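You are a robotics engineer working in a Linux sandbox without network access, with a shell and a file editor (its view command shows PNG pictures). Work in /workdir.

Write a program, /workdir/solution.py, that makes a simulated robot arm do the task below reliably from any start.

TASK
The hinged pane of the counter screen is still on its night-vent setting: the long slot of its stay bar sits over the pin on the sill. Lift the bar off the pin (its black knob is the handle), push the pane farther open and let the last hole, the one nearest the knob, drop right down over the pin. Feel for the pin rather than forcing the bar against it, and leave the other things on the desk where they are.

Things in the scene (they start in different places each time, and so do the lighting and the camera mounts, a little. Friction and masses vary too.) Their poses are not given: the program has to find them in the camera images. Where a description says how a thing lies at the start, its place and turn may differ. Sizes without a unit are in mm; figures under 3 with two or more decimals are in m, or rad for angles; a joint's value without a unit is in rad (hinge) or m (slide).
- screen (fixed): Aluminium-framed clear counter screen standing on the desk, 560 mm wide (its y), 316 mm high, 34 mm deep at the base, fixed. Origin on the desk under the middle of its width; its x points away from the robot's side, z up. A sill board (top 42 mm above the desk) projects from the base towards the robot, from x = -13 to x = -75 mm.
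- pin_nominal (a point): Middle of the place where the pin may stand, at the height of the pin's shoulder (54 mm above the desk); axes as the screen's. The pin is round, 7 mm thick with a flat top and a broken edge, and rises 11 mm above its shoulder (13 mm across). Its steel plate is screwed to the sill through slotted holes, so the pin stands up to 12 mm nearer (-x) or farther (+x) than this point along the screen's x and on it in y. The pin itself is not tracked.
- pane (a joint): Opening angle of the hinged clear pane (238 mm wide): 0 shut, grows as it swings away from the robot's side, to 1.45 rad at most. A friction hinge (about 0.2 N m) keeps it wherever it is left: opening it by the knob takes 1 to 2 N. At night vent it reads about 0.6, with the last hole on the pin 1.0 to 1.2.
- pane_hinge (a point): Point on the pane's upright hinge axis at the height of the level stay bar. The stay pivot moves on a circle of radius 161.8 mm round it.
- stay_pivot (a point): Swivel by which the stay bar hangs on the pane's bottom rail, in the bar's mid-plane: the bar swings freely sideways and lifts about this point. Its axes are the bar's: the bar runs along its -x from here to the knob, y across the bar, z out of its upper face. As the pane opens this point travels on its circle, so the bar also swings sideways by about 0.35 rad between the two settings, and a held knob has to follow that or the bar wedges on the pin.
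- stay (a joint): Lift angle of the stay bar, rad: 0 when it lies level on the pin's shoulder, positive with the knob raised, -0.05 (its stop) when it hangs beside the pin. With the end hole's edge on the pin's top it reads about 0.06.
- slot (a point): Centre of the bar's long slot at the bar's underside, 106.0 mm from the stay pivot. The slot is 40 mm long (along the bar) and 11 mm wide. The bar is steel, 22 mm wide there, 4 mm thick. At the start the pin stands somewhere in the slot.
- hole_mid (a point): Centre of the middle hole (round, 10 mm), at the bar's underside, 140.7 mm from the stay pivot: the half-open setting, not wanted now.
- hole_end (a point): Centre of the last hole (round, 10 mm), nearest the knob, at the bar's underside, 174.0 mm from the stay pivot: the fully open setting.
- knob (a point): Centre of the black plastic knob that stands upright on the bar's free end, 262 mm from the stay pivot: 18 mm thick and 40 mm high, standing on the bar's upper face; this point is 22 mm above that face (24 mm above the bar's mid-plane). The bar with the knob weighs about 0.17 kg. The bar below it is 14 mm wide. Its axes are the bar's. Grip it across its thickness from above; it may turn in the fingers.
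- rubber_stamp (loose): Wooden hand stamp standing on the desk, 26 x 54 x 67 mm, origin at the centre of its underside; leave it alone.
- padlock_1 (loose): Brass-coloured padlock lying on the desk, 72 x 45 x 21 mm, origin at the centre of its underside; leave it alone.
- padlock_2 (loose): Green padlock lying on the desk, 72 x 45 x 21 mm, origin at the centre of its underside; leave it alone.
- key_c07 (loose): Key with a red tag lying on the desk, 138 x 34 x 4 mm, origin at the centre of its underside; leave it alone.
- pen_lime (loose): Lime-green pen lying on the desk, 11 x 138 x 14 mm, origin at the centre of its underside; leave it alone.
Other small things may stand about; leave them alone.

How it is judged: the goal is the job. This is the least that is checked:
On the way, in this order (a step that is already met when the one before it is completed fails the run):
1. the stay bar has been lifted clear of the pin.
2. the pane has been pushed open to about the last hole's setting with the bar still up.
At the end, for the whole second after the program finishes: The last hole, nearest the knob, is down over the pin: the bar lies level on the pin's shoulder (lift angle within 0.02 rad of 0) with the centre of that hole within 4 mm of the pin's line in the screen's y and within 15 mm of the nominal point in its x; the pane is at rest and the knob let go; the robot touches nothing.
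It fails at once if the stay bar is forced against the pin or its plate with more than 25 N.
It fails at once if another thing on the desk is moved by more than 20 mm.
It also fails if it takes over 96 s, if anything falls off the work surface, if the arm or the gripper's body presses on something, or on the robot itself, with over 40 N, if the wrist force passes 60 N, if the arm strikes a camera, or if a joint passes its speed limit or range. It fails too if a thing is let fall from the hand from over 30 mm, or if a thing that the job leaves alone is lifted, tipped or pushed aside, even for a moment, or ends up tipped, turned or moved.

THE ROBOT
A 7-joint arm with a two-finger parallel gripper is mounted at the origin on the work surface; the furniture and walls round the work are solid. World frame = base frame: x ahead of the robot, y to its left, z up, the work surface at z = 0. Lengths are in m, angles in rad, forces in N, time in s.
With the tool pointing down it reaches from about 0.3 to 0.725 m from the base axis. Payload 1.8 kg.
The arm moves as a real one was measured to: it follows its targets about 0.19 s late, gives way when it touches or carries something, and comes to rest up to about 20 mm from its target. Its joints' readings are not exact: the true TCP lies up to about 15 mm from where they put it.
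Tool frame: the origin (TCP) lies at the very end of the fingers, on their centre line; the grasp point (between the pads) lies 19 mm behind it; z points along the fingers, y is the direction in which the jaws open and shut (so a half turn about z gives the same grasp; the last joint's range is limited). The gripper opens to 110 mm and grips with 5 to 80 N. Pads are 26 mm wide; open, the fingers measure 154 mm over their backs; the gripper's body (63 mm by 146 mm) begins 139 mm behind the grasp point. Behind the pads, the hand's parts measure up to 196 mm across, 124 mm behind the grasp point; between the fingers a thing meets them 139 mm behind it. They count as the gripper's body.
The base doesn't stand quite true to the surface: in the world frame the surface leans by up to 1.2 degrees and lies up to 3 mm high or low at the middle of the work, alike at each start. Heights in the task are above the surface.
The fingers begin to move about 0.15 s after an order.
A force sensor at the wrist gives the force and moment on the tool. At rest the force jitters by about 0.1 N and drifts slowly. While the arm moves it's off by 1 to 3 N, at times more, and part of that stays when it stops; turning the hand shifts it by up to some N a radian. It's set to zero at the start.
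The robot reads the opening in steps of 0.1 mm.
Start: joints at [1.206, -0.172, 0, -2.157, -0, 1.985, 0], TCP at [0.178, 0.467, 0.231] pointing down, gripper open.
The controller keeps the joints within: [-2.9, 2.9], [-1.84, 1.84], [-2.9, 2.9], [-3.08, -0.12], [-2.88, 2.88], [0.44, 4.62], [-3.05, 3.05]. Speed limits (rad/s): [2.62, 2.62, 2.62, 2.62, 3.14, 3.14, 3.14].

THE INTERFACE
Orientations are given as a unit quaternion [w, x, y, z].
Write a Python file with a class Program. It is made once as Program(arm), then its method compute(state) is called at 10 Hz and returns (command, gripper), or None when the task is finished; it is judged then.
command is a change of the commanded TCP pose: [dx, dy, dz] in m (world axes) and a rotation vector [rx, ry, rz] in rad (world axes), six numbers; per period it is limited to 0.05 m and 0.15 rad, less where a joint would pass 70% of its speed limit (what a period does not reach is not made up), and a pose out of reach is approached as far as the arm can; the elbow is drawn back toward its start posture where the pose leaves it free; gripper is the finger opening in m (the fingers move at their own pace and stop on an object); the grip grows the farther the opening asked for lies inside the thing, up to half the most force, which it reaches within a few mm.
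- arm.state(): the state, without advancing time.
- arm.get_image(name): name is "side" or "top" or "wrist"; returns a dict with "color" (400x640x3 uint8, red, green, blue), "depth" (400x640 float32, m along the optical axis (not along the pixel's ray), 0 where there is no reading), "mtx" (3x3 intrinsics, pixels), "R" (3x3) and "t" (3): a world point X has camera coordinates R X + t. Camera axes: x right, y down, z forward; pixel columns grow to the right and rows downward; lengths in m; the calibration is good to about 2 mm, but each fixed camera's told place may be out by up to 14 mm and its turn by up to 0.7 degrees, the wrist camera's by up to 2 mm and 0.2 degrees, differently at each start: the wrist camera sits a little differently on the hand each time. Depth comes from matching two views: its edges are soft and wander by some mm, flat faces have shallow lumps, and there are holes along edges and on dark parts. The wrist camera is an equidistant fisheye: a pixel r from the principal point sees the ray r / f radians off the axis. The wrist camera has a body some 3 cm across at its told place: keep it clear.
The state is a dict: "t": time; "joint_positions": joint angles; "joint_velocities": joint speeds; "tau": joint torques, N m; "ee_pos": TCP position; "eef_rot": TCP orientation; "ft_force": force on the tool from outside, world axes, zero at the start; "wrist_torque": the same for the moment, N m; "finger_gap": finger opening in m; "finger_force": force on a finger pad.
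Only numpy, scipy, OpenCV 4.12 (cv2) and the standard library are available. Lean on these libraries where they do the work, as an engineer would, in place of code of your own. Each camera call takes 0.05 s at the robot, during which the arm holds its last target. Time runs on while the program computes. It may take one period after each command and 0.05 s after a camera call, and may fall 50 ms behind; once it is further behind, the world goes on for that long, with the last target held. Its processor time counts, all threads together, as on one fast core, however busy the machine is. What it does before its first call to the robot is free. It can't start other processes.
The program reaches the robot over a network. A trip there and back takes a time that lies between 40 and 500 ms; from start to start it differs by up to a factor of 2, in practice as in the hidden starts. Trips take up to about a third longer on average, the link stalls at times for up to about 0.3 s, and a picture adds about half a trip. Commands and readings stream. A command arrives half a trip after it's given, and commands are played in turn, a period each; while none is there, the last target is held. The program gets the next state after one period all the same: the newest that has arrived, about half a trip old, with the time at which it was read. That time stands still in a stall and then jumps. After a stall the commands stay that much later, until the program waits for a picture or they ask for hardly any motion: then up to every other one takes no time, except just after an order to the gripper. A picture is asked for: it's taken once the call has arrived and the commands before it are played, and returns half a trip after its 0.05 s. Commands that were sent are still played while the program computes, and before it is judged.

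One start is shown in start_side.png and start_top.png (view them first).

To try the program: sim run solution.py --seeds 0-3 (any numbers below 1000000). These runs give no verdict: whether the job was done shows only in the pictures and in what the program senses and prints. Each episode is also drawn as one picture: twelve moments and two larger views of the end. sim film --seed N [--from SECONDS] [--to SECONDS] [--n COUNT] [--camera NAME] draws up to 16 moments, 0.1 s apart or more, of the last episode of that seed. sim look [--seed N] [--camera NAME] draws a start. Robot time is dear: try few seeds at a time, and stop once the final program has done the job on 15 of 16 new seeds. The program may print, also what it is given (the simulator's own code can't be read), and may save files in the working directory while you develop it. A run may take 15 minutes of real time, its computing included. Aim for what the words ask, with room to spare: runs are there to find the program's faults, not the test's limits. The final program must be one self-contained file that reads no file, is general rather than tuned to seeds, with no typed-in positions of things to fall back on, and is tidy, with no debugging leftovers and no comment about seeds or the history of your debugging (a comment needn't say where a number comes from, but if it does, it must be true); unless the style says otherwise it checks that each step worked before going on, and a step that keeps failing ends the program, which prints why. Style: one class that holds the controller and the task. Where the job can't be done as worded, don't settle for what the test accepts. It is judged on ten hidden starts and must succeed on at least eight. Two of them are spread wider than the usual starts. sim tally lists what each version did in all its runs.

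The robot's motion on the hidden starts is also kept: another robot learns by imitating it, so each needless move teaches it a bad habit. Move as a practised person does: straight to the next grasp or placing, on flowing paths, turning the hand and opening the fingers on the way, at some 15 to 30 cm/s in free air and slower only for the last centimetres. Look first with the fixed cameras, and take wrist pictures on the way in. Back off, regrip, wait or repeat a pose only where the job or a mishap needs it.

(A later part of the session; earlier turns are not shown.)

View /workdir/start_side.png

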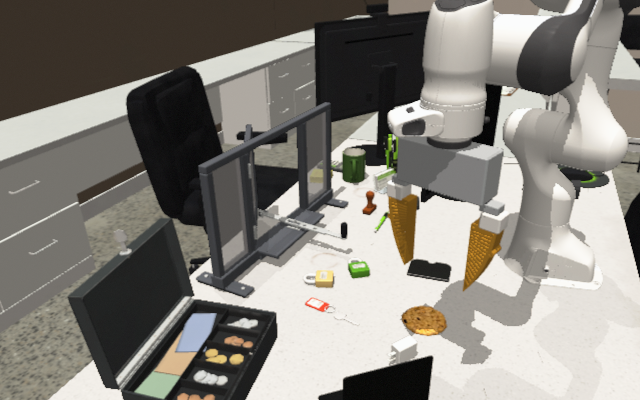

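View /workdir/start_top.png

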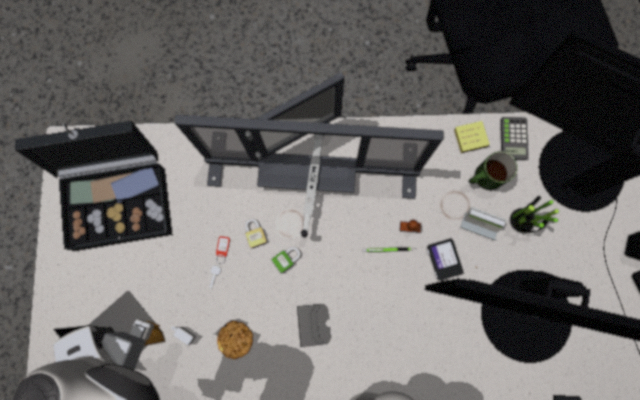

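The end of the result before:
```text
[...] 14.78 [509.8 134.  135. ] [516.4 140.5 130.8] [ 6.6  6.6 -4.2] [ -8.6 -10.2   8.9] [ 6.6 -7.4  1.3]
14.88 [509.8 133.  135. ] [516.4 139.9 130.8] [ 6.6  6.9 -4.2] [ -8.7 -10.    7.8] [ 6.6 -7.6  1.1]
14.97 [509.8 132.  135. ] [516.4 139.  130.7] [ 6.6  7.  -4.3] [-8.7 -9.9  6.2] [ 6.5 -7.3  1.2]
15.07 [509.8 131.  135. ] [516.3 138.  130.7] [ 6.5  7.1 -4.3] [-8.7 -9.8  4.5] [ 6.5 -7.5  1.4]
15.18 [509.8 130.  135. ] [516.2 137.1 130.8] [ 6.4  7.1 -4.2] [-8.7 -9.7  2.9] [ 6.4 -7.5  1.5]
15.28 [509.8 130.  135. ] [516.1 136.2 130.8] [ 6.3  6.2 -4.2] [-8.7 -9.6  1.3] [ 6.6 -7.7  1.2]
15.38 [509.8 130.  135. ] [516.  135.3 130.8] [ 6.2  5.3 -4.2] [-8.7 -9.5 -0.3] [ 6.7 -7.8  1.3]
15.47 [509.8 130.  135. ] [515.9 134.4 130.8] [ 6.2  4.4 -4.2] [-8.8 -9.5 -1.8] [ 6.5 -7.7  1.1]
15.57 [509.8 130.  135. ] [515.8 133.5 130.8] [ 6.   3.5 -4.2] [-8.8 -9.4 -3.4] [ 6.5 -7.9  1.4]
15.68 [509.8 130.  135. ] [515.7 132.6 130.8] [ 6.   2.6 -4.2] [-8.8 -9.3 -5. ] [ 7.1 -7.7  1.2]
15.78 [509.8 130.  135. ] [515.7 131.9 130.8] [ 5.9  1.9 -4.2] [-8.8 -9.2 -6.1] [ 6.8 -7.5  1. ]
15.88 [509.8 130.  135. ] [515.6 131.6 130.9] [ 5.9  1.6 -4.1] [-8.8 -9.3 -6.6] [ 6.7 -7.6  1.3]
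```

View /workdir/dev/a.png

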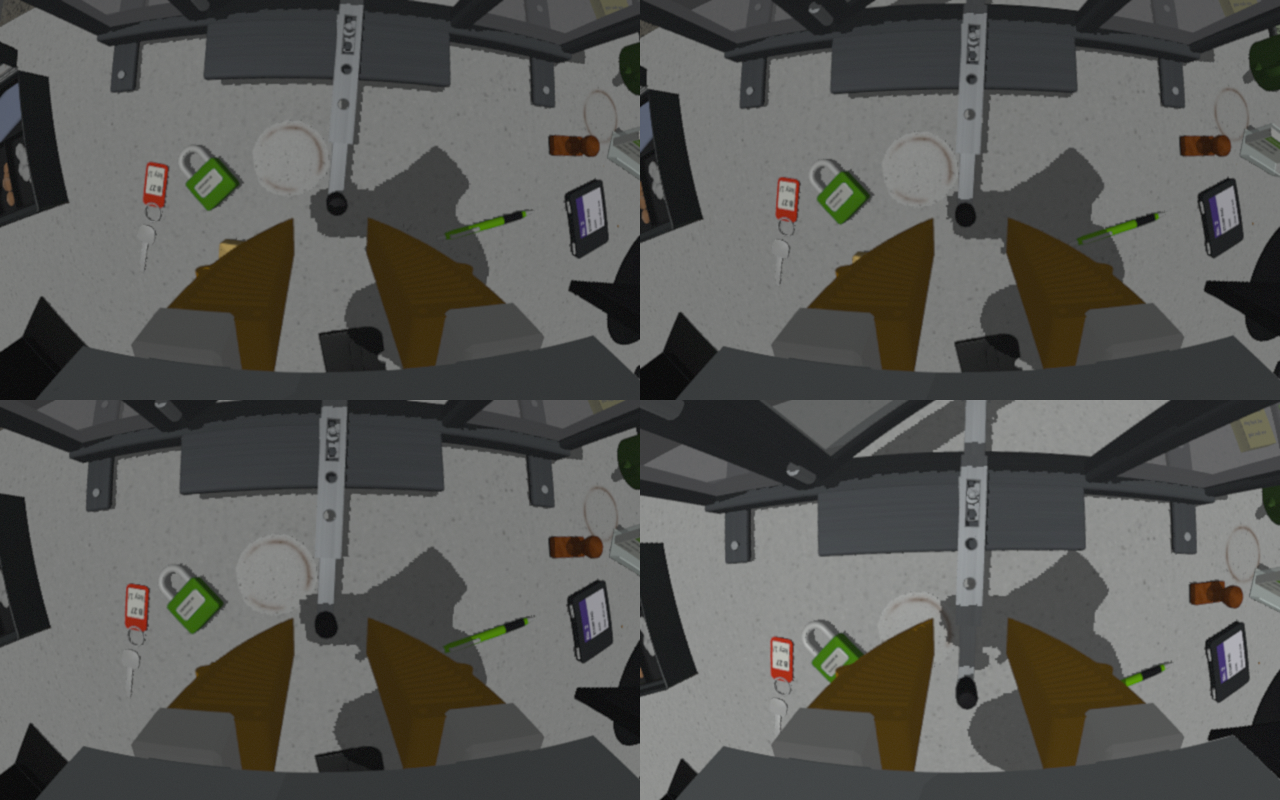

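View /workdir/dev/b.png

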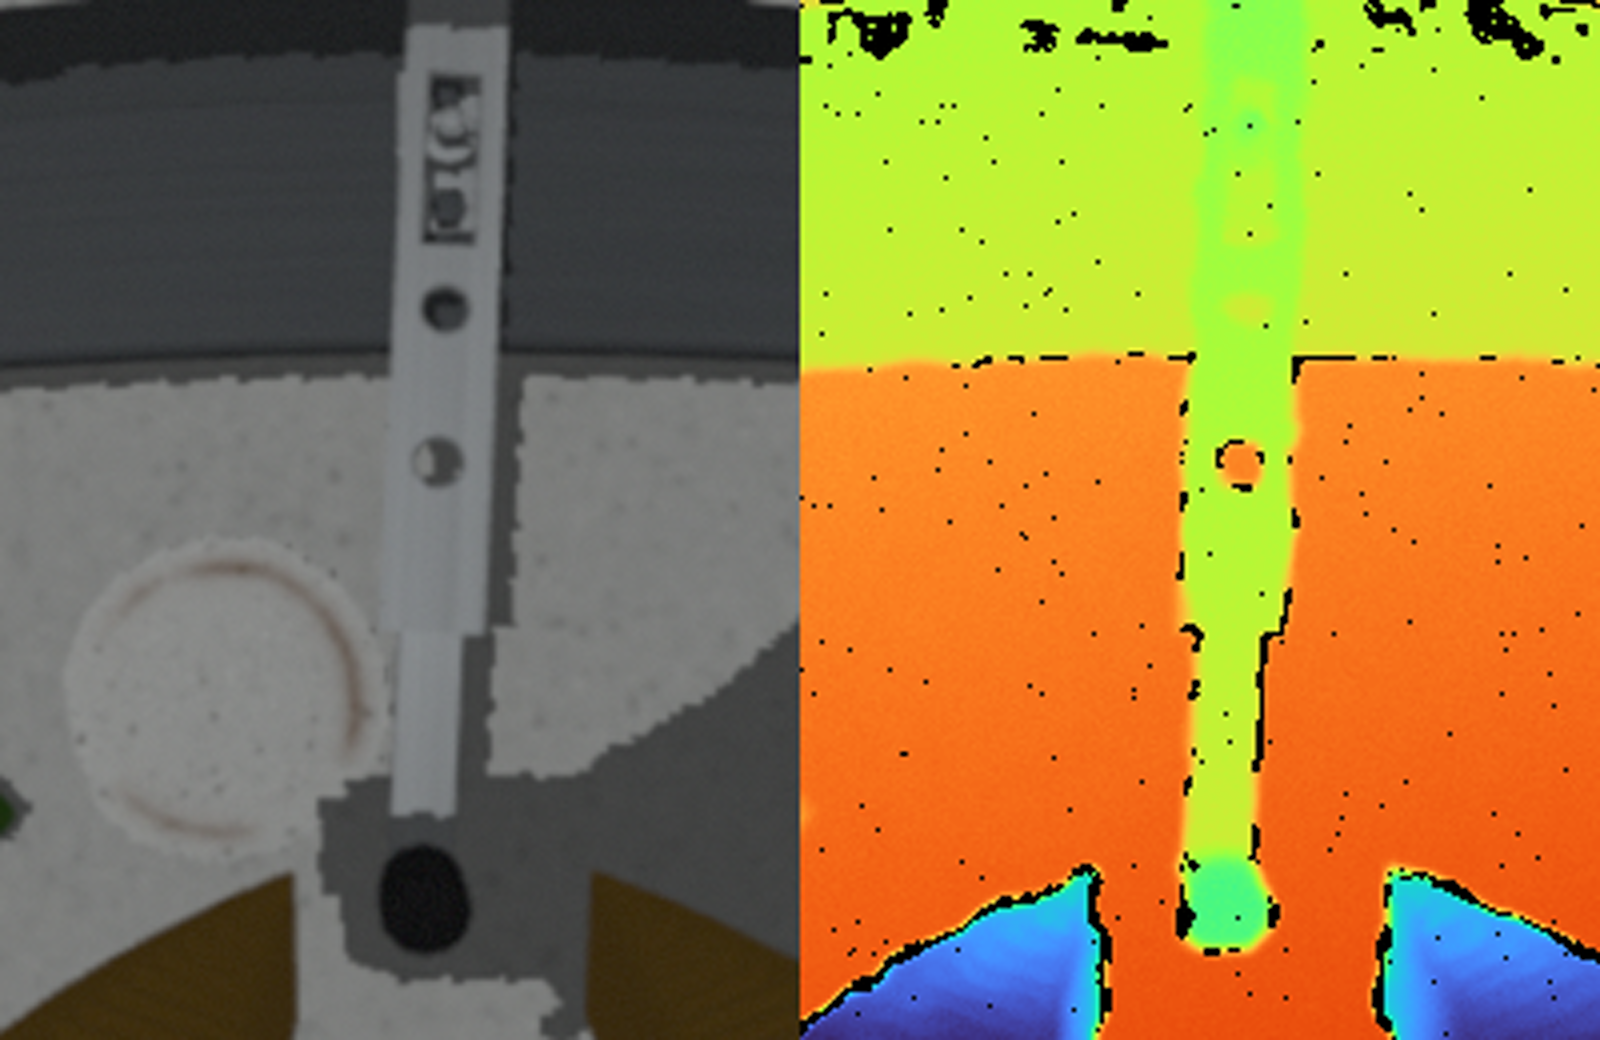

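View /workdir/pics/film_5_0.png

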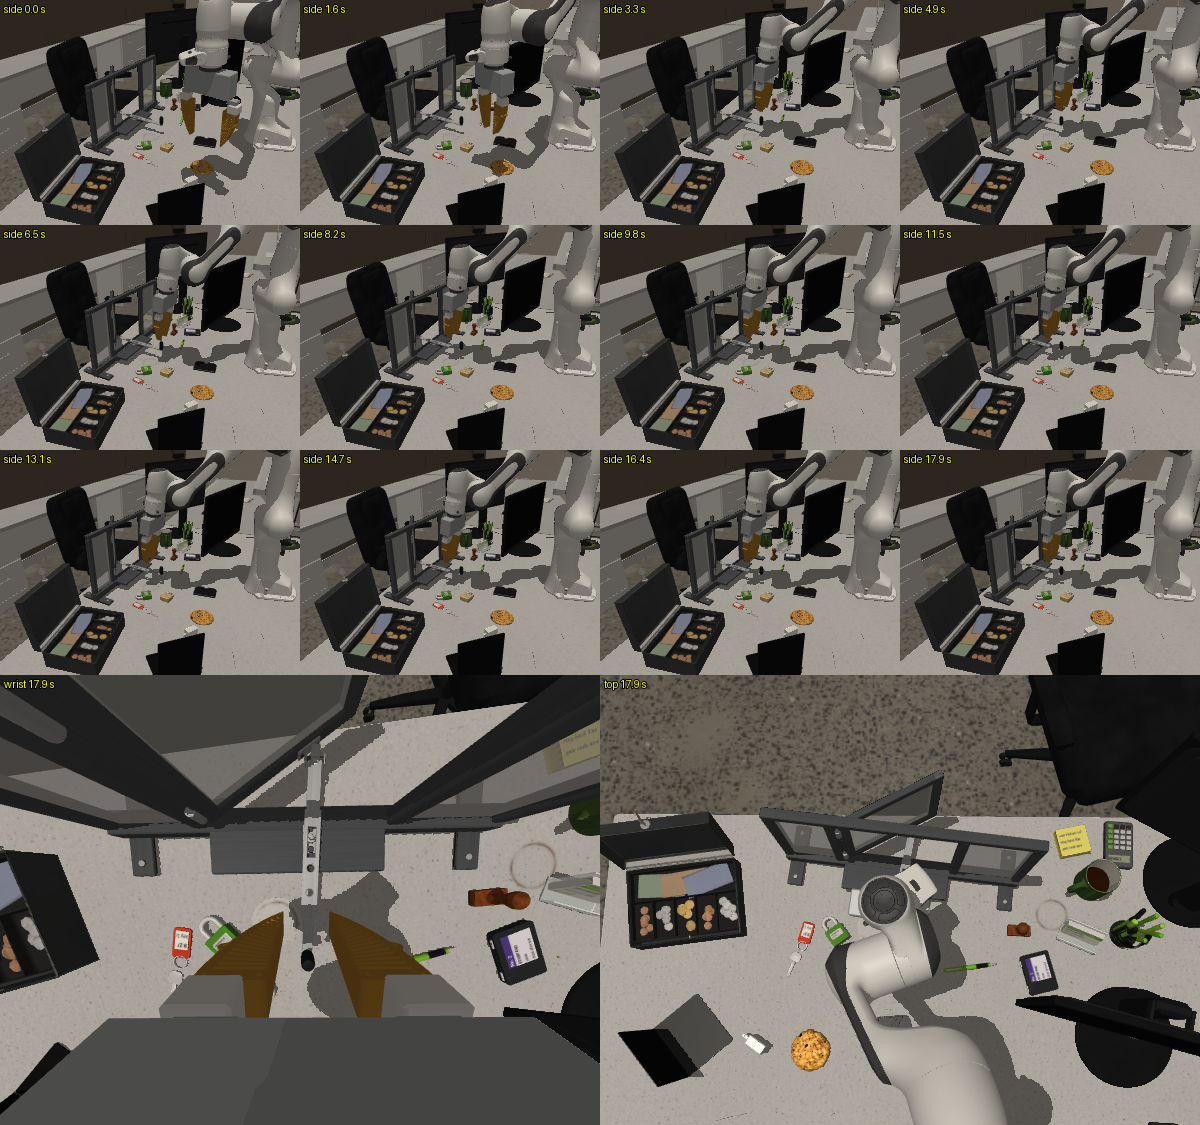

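```bash
cd /workdir; cat > dev/kin.py <<'E'
import numpy as np
from scipy.spatial.transform import Rotation as Ro
DH=[(0,.333,0),(0,0,-1),(0,.316,1),(.0825,0,1),(-.0825,.384,-1),(0,0,1),(.088,0,1)]
def chain(q):
    T=np.eye(4);Ts=[]
    for (a,d,s),th in zip(DH,q):
        ca,sa=(1,0) if s==0 else (0,s); c,sn=np.cos(th),np.sin(th)
        T=T@np.array([[c,-sn,0,a],[sn*ca,c*ca,-sa,-d*sa],[sn*sa,c*sa,ca,d*ca],[0,0,0,1]]);Ts.append(T)
    return Ts
E
cat > dev/v4.py <<'E'
import pickle,glob,sys;sys.path.insert(0,'dev')
from kin import *
np.set_printoptions(precision=4,suppress=True,linewidth=200)
log,pics=pickle.load(open(glob.glob('dev/p1_*.pkl')[0],'rb'))
for st,p,q in log[::3]:
    T=chain(st['joint_positions'])[-1]
    R=Ro.from_quat(st['eef_rot'],scalar_first=True).as_matrix()
    print('%.2f'%st['t'],st['joint_positions'],T[:3,:3].T@(st['ee_pos']-T[:3,3]),Ro.from_matrix(T[:3,:3].T@R).as_rotvec())
E
python3 dev/v4.py
```

```text
0.00 [ 1.206  -0.173  -0.0001 -2.1615 -0.      1.9853  0.    ] [-0.     -0.      0.3483] [ 0.  0. -0.]
0.65 [ 1.206  -0.173  -0.0001 -2.1615  0.      1.9853  0.    ] [ 0.     -0.      0.3483] [ 0. -0. -0.]
0.95 [ 1.2058 -0.173  -0.0032 -2.1639  0.      1.9853  0.002 ] [-0.     -0.      0.3483] [ 0.  0. -0.]
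1.25 [ 1.1787 -0.1939 -0.0257 -2.2042 -0.0025  1.9946  0.0427] [-0.     -0.      0.3483] [ 0. -0.  0.]
1.55 [ 1.1103 -0.2623 -0.0633 -2.302  -0.0297  2.0381  0.1252] [-0.     -0.      0.3483] [ 0. -0. -0.]
1.85 [ 1.0075 -0.3344 -0.1076 -2.4104 -0.0713  2.0981  0.2289] [-0.     -0.      0.3483] [ 0. -0. -0.]
2.15 [ 0.8799 -0.3737 -0.1527 -2.4914 -0.1157  2.1684  0.3333] [-0.     -0.      0.3483] [ 0. -0. -0.]
2.45 [ 0.75   -0.3759 -0.1916 -2.5339 -0.15    2.2403  0.4269] [-0.     -0.      0.3483] [ 0. -0. -0.]
2.75 [ 0.641  -0.3488 -0.2163 -2.5423 -0.1663  2.3029  0.5017] [-0.     -0.      0.3483] [ 0. -0. -0.]
3.56 [ 0.549  -0.2927 -0.2212 -2.5311 -0.1678  2.3593  0.5624] [-0.     -0.      0.3483] [ 0. -0. -0.]
3.86 [ 0.5454 -0.2927 -0.2165 -2.5311 -0.1679  2.3593  0.5626] [-0.     -0.      0.3483] [ 0. -0. -0.]
4.16 [ 0.5253 -0.2927 -0.1959 -2.5311 -0.1678  2.3593  0.5626] [-0.     -0.      0.3483] [ 0. -0. -0.]
4.97 [ 0.4871 -0.2909 -0.1579 -2.5311 -0.1678  2.3599  0.5626] [-0.     -0.      0.3483] [ 0. -0. -0.]
5.27 [ 0.4852 -0.29   -0.1559 -2.5311 -0.1678  2.3612  0.5626] [-0.     -0.      0.3483] [ 0. -0. -0.]
5.57 [ 0.4706 -0.2662 -0.1429 -2.5352 -0.1655  2.3904  0.5626] [-0.     -0.      0.3483] [ 0. -0. -0.]
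5.87 [ 0.4553 -0.2363 -0.1295 -2.5459 -0.1623  2.4248  0.5626] [-0.     -0.      0.3483] [ 0. -0. -0.]
6.17 [ 0.4422 -0.2342 -0.116  -2.5459 -0.1583  2.4274  0.5626] [-0.     -0.      0.3483] [ 0. -0. -0.]
6.97 [ 0.423  -0.2342 -0.0963 -2.546  -0.1526  2.4275  0.5626] [-0.     -0.      0.3483] [ 0. -0. -0.]
7.27 [ 0.4192 -0.2341 -0.0938 -2.5459 -0.1513  2.4295  0.5626] [-0.     -0.      0.3483] [ 0. -0. -0.]
7.57 [ 0.4056 -0.2156 -0.0927 -2.528  -0.1461  2.4357  0.5512] [-0.     -0.      0.3483] [ 0. -0. -0.]
7.87 [ 0.387  -0.1604 -0.0927 -2.4692 -0.1353  2.4358  0.5247] [-0.     -0.      0.3483] [ 0. -0. -0.]
8.17 [ 0.3724 -0.1071 -0.0927 -2.4142 -0.1259  2.4358  0.5031] [-0.     -0.      0.3483] [ 0. -0. -0.]
8.47 [ 0.3651 -0.087  -0.0899 -2.3945 -0.1227  2.4358  0.4965] [-0.     -0.      0.3483] [ 0. -0.  0.]
9.28 [ 0.3488 -0.0867 -0.0727 -2.3942 -0.1209  2.4358  0.4956] [-0.     -0.      0.3483] [ 0. -0. -0.]
9.57 [ 0.3485 -0.0867 -0.0724 -2.3941 -0.1208  2.4358  0.4956] [-0.     -0.      0.3483] [ 0. -0.  0.]
9.88 [ 0.346  -0.0867 -0.0662 -2.3935 -0.1199  2.4358  0.4956] [-0.     -0.      0.3483] [ 0. -0.  0.]
10.18 [ 0.3433 -0.0855 -0.0579 -2.3916 -0.1187  2.4358  0.4956] [-0.     -0.      0.3483] [ 0. -0.  0.]
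10.47 [ 0.3411 -0.0828 -0.0507 -2.3888 -0.1178  2.4358  0.4956] [-0.     -0.      0.3483] [ 0. -0.  0.]
10.78 [ 0.339  -0.0808 -0.0453 -2.3867 -0.117   2.4358  0.4956] [-0.     -0.      0.3483] [ 0. -0. -0.]
11.07 [ 0.3355 -0.0806 -0.0423 -2.3866 -0.1169  2.4358  0.4956] [-0.     -0.      0.3483] [ 0. -0.  0.]
11.38 [ 0.3328 -0.0806 -0.0395 -2.3862 -0.1166  2.4358  0.4956] [-0.     -0.      0.3483] [ 0. -0.  0.]
11.68 [ 0.3303 -0.0806 -0.0369 -2.3825 -0.1159  2.4358  0.4956] [-0.     -0.      0.3483] [ 0. -0. -0.]
11.97 [ 0.3281 -0.0806 -0.0347 -2.3786 -0.1151  2.4358  0.4956] [-0.     -0.      0.3483] [ 0. -0.  0.]
12.28 [ 0.3261 -0.0806 -0.0326 -2.3747 -0.1144  2.4358  0.4956] [-0.     -0.      0.3483] [ 0. -0.  0.]
12.57 [ 0.3242 -0.0806 -0.0307 -2.3732 -0.114   2.4358  0.4956] [-0.     -0.      0.3483] [ 0. -0.  0.]
12.88 [ 0.3225 -0.0806 -0.029  -2.3732 -0.1139  2.4358  0.4956] [-0.     -0.      0.3483] [ 0. -0.  0.]
13.18 [ 0.3212 -0.0806 -0.0271 -2.3732 -0.1137  2.4358  0.4956] [-0.     -0.      0.3483] [ 0. -0.  0.]
13.47 [ 0.3206 -0.0806 -0.0248 -2.3732 -0.1134  2.4358  0.4956] [-0.     -0.      0.3483] [ 0. -0.  0.]
13.78 [ 0.3201 -0.0806 -0.0227 -2.3732 -0.1132  2.4358  0.4956] [-0.     -0.      0.3483] [ 0. -0.  0.]
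14.07 [ 0.3196 -0.0824 -0.0208 -2.3768 -0.1129  2.4358  0.4956] [-0.     -0.      0.3483] [ 0. -0.  0.]
14.38 [ 0.3187 -0.0845 -0.0198 -2.3786 -0.1129  2.4358  0.4956] [-0.     -0.      0.3483] [ 0. -0.  0.]
14.68 [ 0.3178 -0.0845 -0.0191 -2.3786 -0.1128  2.4358  0.4956] [-0.     -0.      0.3483] [ 0. -0.  0.]
14.97 [ 0.3147 -0.0855 -0.019  -2.38   -0.1127  2.4358  0.4956] [-0.     -0.      0.3483] [ 0. -0.  0.]
15.28 [ 0.3097 -0.0881 -0.019  -2.3828 -0.1127  2.4358  0.4956] [-0.     -0.      0.3483] [ 0. -0.  0.]
15.57 [ 0.3051 -0.0907 -0.019  -2.3856 -0.1128  2.4358  0.4956] [-0.     -0.      0.3483] [ 0. -0.  0.]
15.88 [ 0.3017 -0.0926 -0.019  -2.3877 -0.1127  2.4358  0.4954] [-0.     -0.      0.3483] [ 0. -0.  0.]
```

```bash
cd /workdir; cat > dev/w.py <<'E'
import numpy as np, cv2
def wcloud(img):
    K,z=img['mtx'],img['depth']
    v,u=np.indices(z.shape)
    x,y=(u-K[0,2])/K[0,0],(v-K[1,2])/K[1,1]; r=np.hypot(x,y)+1e-9; k=np.tan(r)/r
    return (np.stack([x*k*z,y*k*z,z],-1)-img['t'])@img['R']
def proj(img,X):
    c=X@img['R'].T+img['t']; r=np.hypot(c[...,0],c[...,1])+1e-12
    K=img['mtx']; k=np.arctan2(r,c[...,2])/r
    return (K[0,0]*c[...,0]*k+K[0,2]).astype(np.float32),(K[1,1]*c[...,1]*k+K[1,2]).astype(np.float32)
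E
cat > dev/v5.py <<'E'
import pickle,glob,sys;sys.path.insert(0,'dev')
from w import *
np.set_printoptions(precision=4,suppress=True,linewidth=200)
log,pics=pickle.load(open(glob.glob('dev/p1_*.pkl')[0],'rb'))
yaw=-.126;o=np.array([.6389,.110]);ex=np.array([np.cos(yaw),np.sin(yaw)]);ey=np.array([-ex[1],ex[0]])
out=[];zs=[]
for img,st in pics:
    P=wcloud(img); X=(P[...,:2]-o)@ex;Y=(P[...,:2]-o)@ey
    near=(img['depth']>0)&(X<-.09)&(X>-.3)&(abs(Y)<.25)
    Q=P[near]; A=np.c_[Q[:,:2]-o,np.ones(len(Q))]; c=np.zeros(3)
    for tol in(.03,.01,.005,.003):
        m=abs(Q[:,2]-A@c)<tol
        c=np.linalg.lstsq(A[m],Q[m,2],rcond=None)[0]
    H=P[...,2]-(P[...,:2]-o)@c[:2]-c[2]
    sill=(X>-.065)&(X<-.03)&(abs(Y)<.12)&(abs(Y)>.03)&(abs(H-.042)<.008)
    bar=(X>-.17)&(X<-.03)&(abs(Y)<.04)&(abs(H-.058)<.005)
    print(c,(Q[:,2]-A@c)[m].std(),np.median(H[sill]),H[sill].std(),np.median(H[bar]),np.sort(H[near&(abs(Y)<.03)&(H<.11)&(X<-.15)])[-30], -img['R'].T@img['t'])
    def ortho(h,xs,ys):
        xx,yy=np.meshgrid(xs,ys,indexing='ij'); xy=xx[...,None]*ex+yy[...,None]*ey
        W=np.dstack([xy+o,xy@c[:2]+c[2]+h]); u,v=proj(img,W)
        return cv2.remap(img['color'][...,::-1],u,v,cv2.INTER_CUBIC),cv2.remap(H.astype(np.float32),u,v,cv2.INTER_NEAREST)
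    a,_=ortho(.042,np.arange(.02,-.1,-.0004),np.arange(.17,-.15,-.0004)); out.append(cv2.convertScaleAbs(a,alpha=1.7))
    a,h=ortho(.065,np.arange(-.01,-.07,-.00015),np.arange(.012,-.033,-.00015)); 
    zs.append(np.vstack([cv2.convertScaleAbs(a,alpha=1.7),cv2.applyColorMap(np.clip((h-.04)/.03*255,0,255).astype(np.uint8),cv2.COLORMAP_TURBO)]))
out.append(out[0]*0)
cv2.imwrite('dev/a.png',np.vstack([np.hstack(out[i:i+2]) for i in(0,2,4)]))
cv2.imwrite('dev/b.png',np.hstack(zs))
E
python3 dev/v5.py
```

View /workdir/dev/a.png

View /workdir/dev/b.png

```text
[0.0305 0.0003 0.0151] 0.0008729771410748503 0.041674379504500245 0.0010255689923687726 0.057119815210224474 0.09776290847190194 [0.4929 0.1456 0.3792]
[ 0.0305 -0.0002  0.0151] 0.0008706788765179116 0.0416987108738094 0.0009656012929266827 0.05705528934641419 0.09767433029339548 [0.4988 0.1374 0.3792]
[ 0.0302 -0.0003  0.0149] 0.0008580966728789413 0.041769115900254276 0.000925334027765248 0.05709108843308717 0.09817178287172187 [0.503  0.1387 0.3551]
[ 0.0303 -0.0018  0.0144] 0.0008734804161482011 0.04174612629453523 0.0009198655579586312 0.05712264299938398 0.09744825433748344 [0.5578 0.1299 0.3543]
[ 0.0303 -0.0022  0.0144] 0.0008711092524825909 0.041755613863236105 0.0009184836325088013 0.05715651479952408 0.09749846586655782 [0.5585 0.1335 0.3612]
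```

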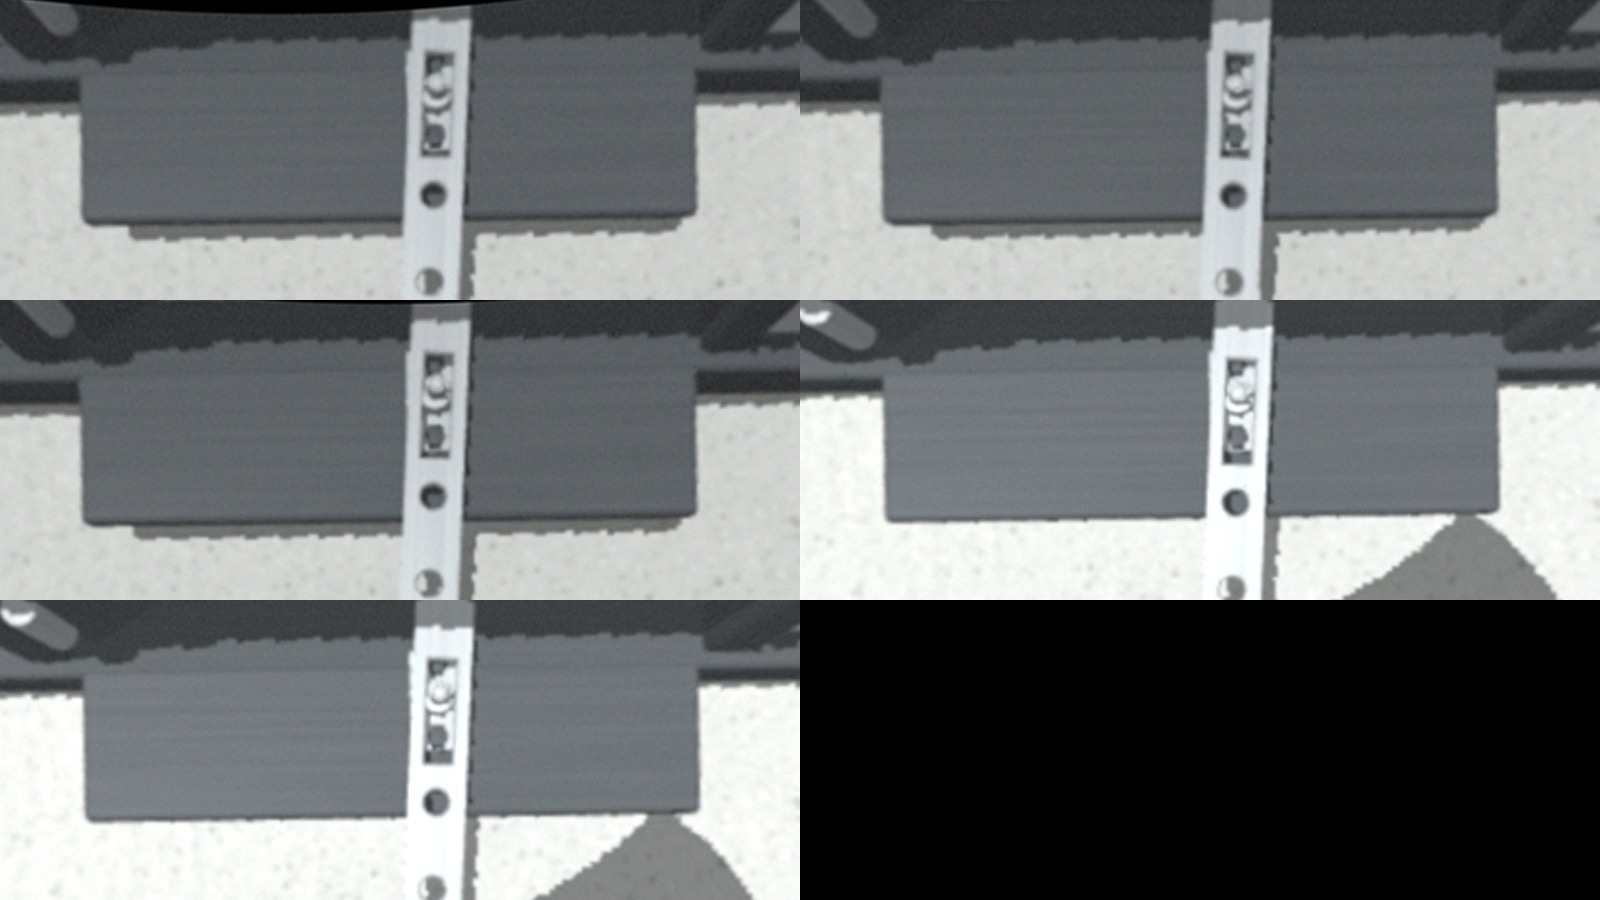

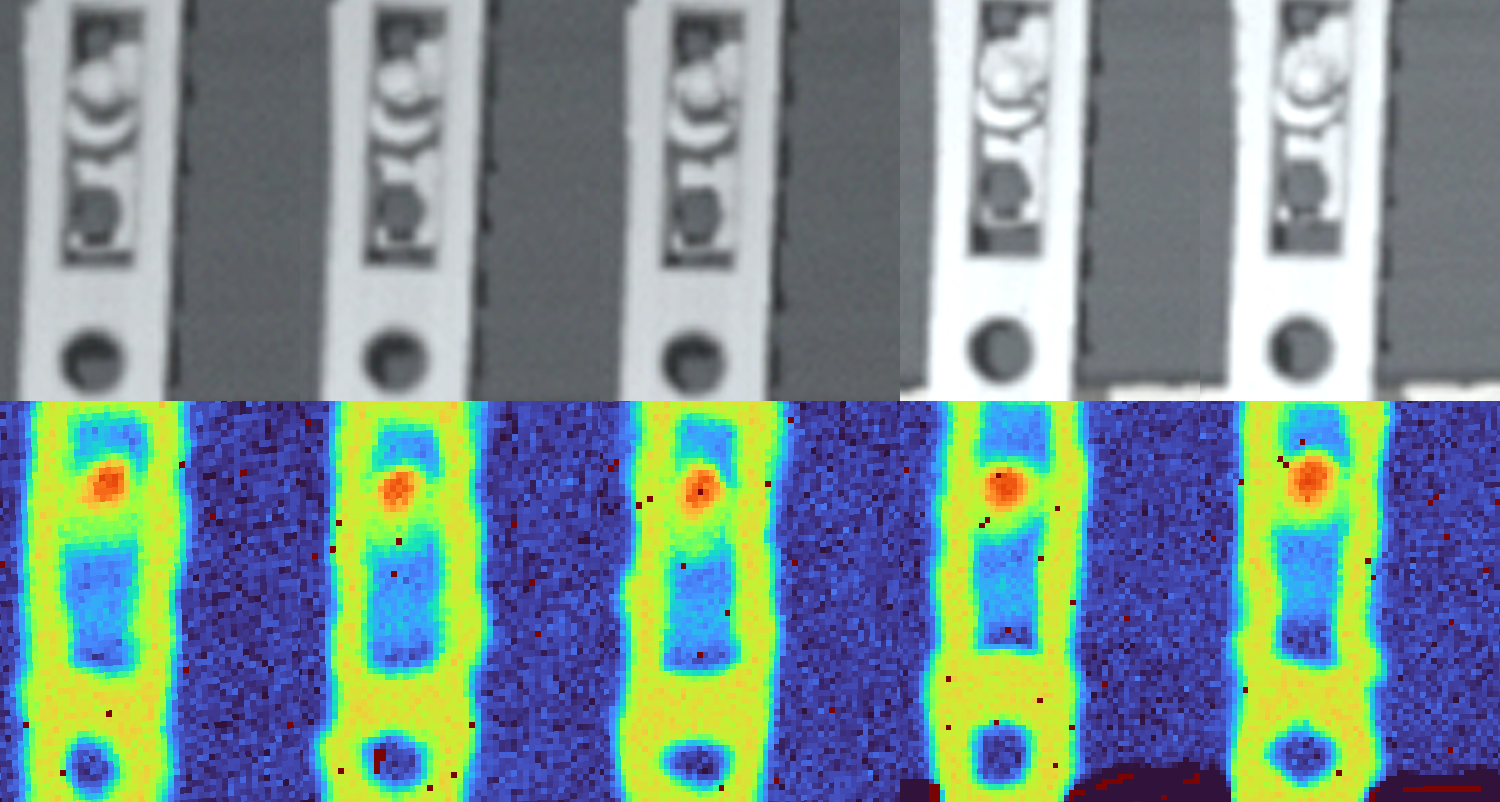

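```bash
cd /workdir; cat >> dev/kin.py <<'E'
def jac(q,p):
    Ts=chain(q); z=np.array([T[:3,2] for T in Ts]); o=np.array([T[:3,3] for T in Ts])
    return np.vstack([np.cross(z,p-o).T,z.T])
E
cat > dev/v6.py <<'E'
import pickle,glob,sys;sys.path.insert(0,'dev')
from kin import *
np.set_printoptions(precision=1,suppress=True,linewidth=200)
log,pics=pickle.load(open(glob.glob('dev/p1_*.pkl')[0],'rb'))
for i in range(30,len(log),2):
    st=log[i][0]; _,p,q=log[i-6]
    R=Ro.from_quat(st['eef_rot'],scalar_first=True)
    e=np.r_[p-st['ee_pos'],(Ro.from_quat(q)*R.inv()).as_rotvec()]
    J=jac(st['joint_positions'],st['ee_pos'])[:,[0,1,3,4,5,6]]
    print('%.2f'%st['t'],np.linalg.solve(J,e)*1e3,(log[i][0]['joint_positions']-log[i-1][0]['joint_positions'])*1e4,st['tau'])
print(J*1000)
E
python3 dev/v6.py
```

```text
3.86 [ -2.2  17.2  14.8 -11.6  14.9  15.3] [-33.2   0.1  40.6   0.1  -0.1   0.    0.2] [ -0.8 -21.1   2.7  25.3   0.5   3.9   0.3]
4.06 [-2.9 18.  14.6 -6.3 15.5 11.4] [-69.7  -0.   70.9   0.1  -0.   -0.2  -0.1] [ -0.7 -21.    2.6  25.2   0.7   3.8   0.3]
4.26 [-3.  18.6 14.5 -0.8 16.1  7.3] [-69.2   0.9  68.4  -0.1  -0.2   0.3   0.1] [ -0.7 -21.    2.6  25.2   0.9   3.8   0.1]
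4.97 [-3.2 18.4 14.1 11.3 16.9 -1.6] [-4.5  0.7  4.2 -0.   0.1  0.1  0.1] [ -0.7 -21.2   2.3  25.2   1.3   3.9   0.2]
5.17 [-3.3 18.4 14.1 11.4 16.9 -1.7] [-0.5  0.2  0.8  0.1  0.1  0.3 -0.1] [ -0.8 -21.    2.4  25.    1.4   3.9   0.1]
5.37 [-3.5 16.8 11.7 13.  16.4 -3. ] [-40.8  38.5  38.5  -0.    3.9  47.2   0.1] [ -0.7 -20.6   2.1  23.6   1.4   3.9   0.1]
5.57 [-4.1 14.6  2.2 13.5 23.  -3.8] [-54.4 116.   45.8 -34.5   9.8 148.4   0.1] [ -0.7 -21.6   2.   23.2   1.5   3.8   0.2]
5.77 [-4.3 10.1 -1.1 13.6 26.1 -4.3] [-50.6 107.2  43.9 -40.3  10.6 121.4   0. ] [ -0.7 -23.2   1.9  23.9   1.4   3.9   0.1]
5.97 [-4.2  4.9 -1.7 14.  23.7 -6.4] [-45.6  21.3  45.9  -0.3  13.8  18.2   0. ] [ -0.8 -23.    1.9  23.5   1.4   3.8   0. ]
6.17 [-4.5  5.2 -1.8 14.5 23.3 -8.6] [-41.8   0.   43.7  -0.   12.9   2.6  -0.1] [ -0.7 -23.1   1.8  23.5   1.4   3.9  -0.1]
6.87 [ -4.8   5.6  -2.   15.7  23.7 -13.6] [-3.2 -0.2  2.6  0.1  0.7  0.2 -0.1] [ -0.8 -23.    1.6  23.5   1.5   3.8  -0.1]
7.07 [ -4.8   5.6  -2.   15.7  23.8 -13.7] [-0.3 -0.2  0.5  0.1  0.5 -0.1 -0.1] [ -0.8 -23.    1.7  23.5   1.5   3.9  -0.1]
7.27 [ -4.5   8.7   1.2  16.   22.  -16. ] [-26.7   0.9  15.3  -0.    8.3  15.2  -0.1] [ -0.8 -22.6   1.4  24.3   1.4   3.8  -0.3]
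7.47 [ -5.2  23.8  17.9  18.6  17.3 -23.2] [-44.3  57.6   1.3  53.5  16.8  21.8 -40. ] [ -0.9 -22.6   1.4  25.1   1.4   4.   -0.3]
7.67 [ -5.1  32.1  25.5  20.4  15.6 -25.5] [-62.  158.9  -0.2 173.2  33.3   1.5 -84.9] [ -0.8 -23.7   1.3  24.9   1.4   4.   -0.3]
7.87 [ -5.1  32.1  26.9  21.8  13.2 -27. ] [-60.8 202.7  -0.1 212.   37.5   0.1 -89.2] [ -0.8 -25.3   1.2  24.7   1.4   3.8  -0.4]
8.07 [ -5.1  28.5  26.4  22.8   9.7 -27.9] [-49.3 181.8   0.  187.1  32.2   0.  -73.4] [ -0.5 -27.    1.3  24.6   1.4   3.6  -0.3]
8.27 [ -4.5  23.4  24.3  23.3   6.9 -28.1] [-28.7 111.    0.1 111.5  17.4   0.  -40.4] [ -0.5 -28.2   1.6  24.6   1.5   3.6  -0.3]
8.47 [ -3.8  17.5  19.4  22.9   6.3 -27.1] [-22.4  25.4  21.1  23.4   4.9   0.1  -5.8] [ -0.6 -28.4   1.5  24.7   1.4   3.5  -0.4]
8.67 [ -4.7  17.2  19.   22.8   6.4 -27.5] [-22.9  -0.3  27.5   0.6   3.    0.1  -0. ] [ -0.7 -28.3   1.5  24.7   1.4   3.7  -0.4]
9.38 [ -4.7  17.2  18.9  22.8   6.5 -27.6] [-1.6  0.   2.   0.1  0.1 -0.  -0.3] [ -0.6 -28.3   1.4  24.8   1.4   3.6  -0.4]
9.57 [ -4.7  17.2  18.9  22.8   6.5 -27.6] [-0.2  0.1  0.8 -0.   0.1  0.  -0. ] [ -0.6 -28.2   1.5  24.7   1.4   3.6  -0.3]
9.78 [ -4.6  18.1  19.6  22.5   6.2 -25.8] [-9.7 -0.1 23.1  2.3  3.1  0.1  0. ] [ -0.6 -28.2   1.5  24.8   1.3   3.6  -0.2]
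9.97 [ -4.6  19.5  20.7  21.6   5.6 -22. ] [-9.4  1.4 28.8  4.7  4.3  0.1 -0.2] [ -0.7 -28.    1.3  24.8   1.5   3.4  -0.2]
10.18 [ -4.4  20.   21.2  20.9   5.  -18.2] [-8.8  7.  26.2  7.9  3.6  0.  -0. ] [ -0.6 -28.2   1.3  24.8   1.4   3.5  -0.2]
10.38 [ -3.9  19.9  21.3  20.1   4.4 -14.3] [-7.5  9.  24.   9.4  3.4 -0.1 -0. ] [ -0.7 -28.1   1.4  24.9   1.4   3.5   0. ]
10.57 [ -3.4  19.8  21.4  19.4   3.7 -10.4] [-5.6  8.7 22.3  9.5  3.2  0.2 -0.1] [ -0.8 -28.2   1.3  24.9   1.4   3.4   0.2]
10.78 [-3.2 19.4 21.3 19.   3.4 -8.6] [-9.2  4.2 13.2  3.9  1.3  0.2  0.2] [ -0.8 -28.4   1.2  24.8   1.4   3.5   0. ]
10.97 [-2.8 19.2 21.2 19.1  3.4 -8.7] [-12.1   0.1   9.4   0.1   0.   -0.2  -0.1] [ -0.6 -28.3   1.4  24.7   1.3   3.5   0.2]
11.18 [-2.7 19.3 21.1 19.2  3.4 -8.8] [-9.8  0.   9.6  0.1  0.7 -0.   0.1] [ -0.7 -28.3   1.3  24.8   1.4   3.4   0.1]
11.38 [-2.7 19.3 20.8 19.1  3.4 -8.9] [-8.6 -0.1  9.1  3.6  1.6 -0.1  0.1] [ -0.7 -28.6   1.3  25.    1.4   3.4   0. ]
11.57 [-2.7 16.  20.6 19.3 -1.9 -9.6] [-8.2  0.1  8.6 13.4  2.5 -0.1 -0. ] [ -0.7 -28.8   1.3  24.9   1.4   3.2  -0. ]
11.78 [ -2.5  12.8  19.9  19.4  -7.2 -10.3] [-7.7  0.2  8.2 13.8  2.5 -0.1 -0. ] [ -0.6 -29.1   1.3  24.9   1.4   3.1   0. ]
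11.97 [ -2.4   9.6  19.4  19.6 -12.5 -11. ] [-7.  -0.   7.2 12.9  2.4 -0.  -0. ] [ -0.7 -29.3   1.2  24.9   1.4   2.9  -0. ]
12.18 [ -2.3   6.4  18.9  19.7 -17.7 -11.7] [-6.7  0.   6.9 13.4  2.5  0.   0. ] [ -0.7 -29.5   1.3  25.    1.4   2.8   0.1]
12.38 [ -2.2   3.3  18.7  20.  -23.  -12.4] [-6.4 -0.   6.6 10.3  1.8 -0.1 -0. ] [ -0.7 -29.7   1.3  24.9   1.5   2.7  -0. ]
12.57 [ -2.2   3.3  18.3  19.9 -23.  -12.5] [-6.1  0.3  6.1  0.3  0.8  0.  -0.1] [ -0.7 -29.6   1.3  25.    1.4   2.6  -0.1]
12.78 [ -2.2   3.3  18.3  20.  -23.  -12.6] [-5.5  0.1  5.4  0.1  0.7 -0.   0. ] [ -0.7 -29.6   1.3  25.1   1.5   2.7  -0. ]
12.97 [ -2.2   3.3  18.3  20.  -23.  -12.7] [-5.3  0.2  5.1  0.   0.5  0.2 -0. ] [ -0.6 -29.7   1.2  25.    1.4   2.6  -0.1]
13.18 [ -2.1   0.6  15.1  19.7 -22.6 -12. ] [-3.5  0.1  7.4  0.1  0.5  0.  -0. ] [ -0.6 -29.9   1.4  24.4   1.4   2.6   0. ]
13.38 [ -2.1  -4.8   8.9  19.2 -21.8 -10.6] [-1.8 -0.   7.8  0.1  1.  -0.   0.1] [ -0.7 -30.    1.3  24.3   1.3   2.6   0. ]
13.57 [ -2.1 -10.2   2.6  18.6 -21.1  -9.1] [-1.9  0.2  7.1  0.   0.9 -0.1 -0.1] [ -0.7 -30.3   1.3  23.7   1.5   2.5   0.1]
13.78 [ -2.  -15.6  -3.6  18.1 -20.3  -7.6] [-1.7  0.1  6.9 -0.4  1.   0.1 -0.1] [ -0.7 -30.5   1.2  23.5   1.4   2.6   0.1]
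13.97 [ -1.9 -20.4  -8.   17.6 -19.5  -6.2] [ -1.4  -6.1   6.5 -14.    1.    0.   -0. ] [ -0.7 -30.7   1.3  23.5   1.4   2.4   0.2]
14.18 [ -1.9 -20.9  -8.3  17.4 -19.2  -5.5] [ -2.2 -10.5   4.  -10.8   0.4   0.   -0. ] [ -0.8 -30.4   1.2  23.5   1.4   2.5   0.1]
14.38 [ -1.8 -19.9  -7.7  17.5 -19.2  -5.6] [-3.6 -3.2  2.7 -1.8  0.2  0.   0. ] [ -0.6 -30.5   1.2  23.5   1.5   2.5   0.1]
14.57 [ -1.7 -19.8  -7.6  17.5 -19.2  -5.6] [-2.9  0.   2.6 -0.2  0.3  0.1 -0. ] [ -0.6 -30.4   1.3  23.5   1.4   2.6   0.2]
14.78 [ -1.4 -19.8  -7.5  17.5 -19.2  -5.6] [-4.2 -0.6  0.7 -1.4  0.3 -0.1 -0.1] [ -0.7 -30.5   1.   23.5   1.4   2.5   0.1]
14.97 [ -2.6 -20.6  -8.3  18.2 -18.5 -10. ] [-16.   -5.8   0.   -7.6   0.1   0.1  -0.3] [ -0.6 -30.5   1.1  23.5   1.5   2.6  -0.1]
15.18 [ -3.1 -20.6  -8.5  18.9 -17.9 -14.4] [-16.5  -8.9   0.1  -9.5   0.1   0.2  -0. ] [ -0.8 -30.3   1.1  23.5   1.3   2.6  -0.2]
15.38 [ -3.8 -20.4  -8.5  19.6 -17.3 -18.8] [-15.4  -9.   -0.   -9.8   0.    0.    0. ] [ -0.6 -30.3   0.8  23.5   1.4   2.6  -0.3]
15.57 [ -4.6 -20.3  -8.6  20.4 -16.7 -23.2] [-15.7  -8.3   0.   -9.4  -0.3  -0.1   0.1] [ -0.6 -30.2   0.7  23.5   1.2   2.6  -0.2]
15.78 [ -5.7 -20.5  -8.9  21.1 -16.1 -27.4] [-12.7  -6.9   0.1  -7.3   0.    0.2  -1.4] [ -0.6 -30.1   0.9  23.6   1.4   2.5  -0.4]
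[[-131.9 -193.   503.7  -55.5  307.9    0. ]
 [ 515.7  -60.2  145.8  148.3  127.2    0. ]
 [   0.  -531.6  478.9  -13.1  134.5    0. ]
 [   0.  -297.7  279.6  718.8  349.4  157.2]
 [   0.   954.7 -960.1  210.5 -933.3  -28.4]
 [1000.     0.    -1.7 -662.6   82.5 -987.2]]
```

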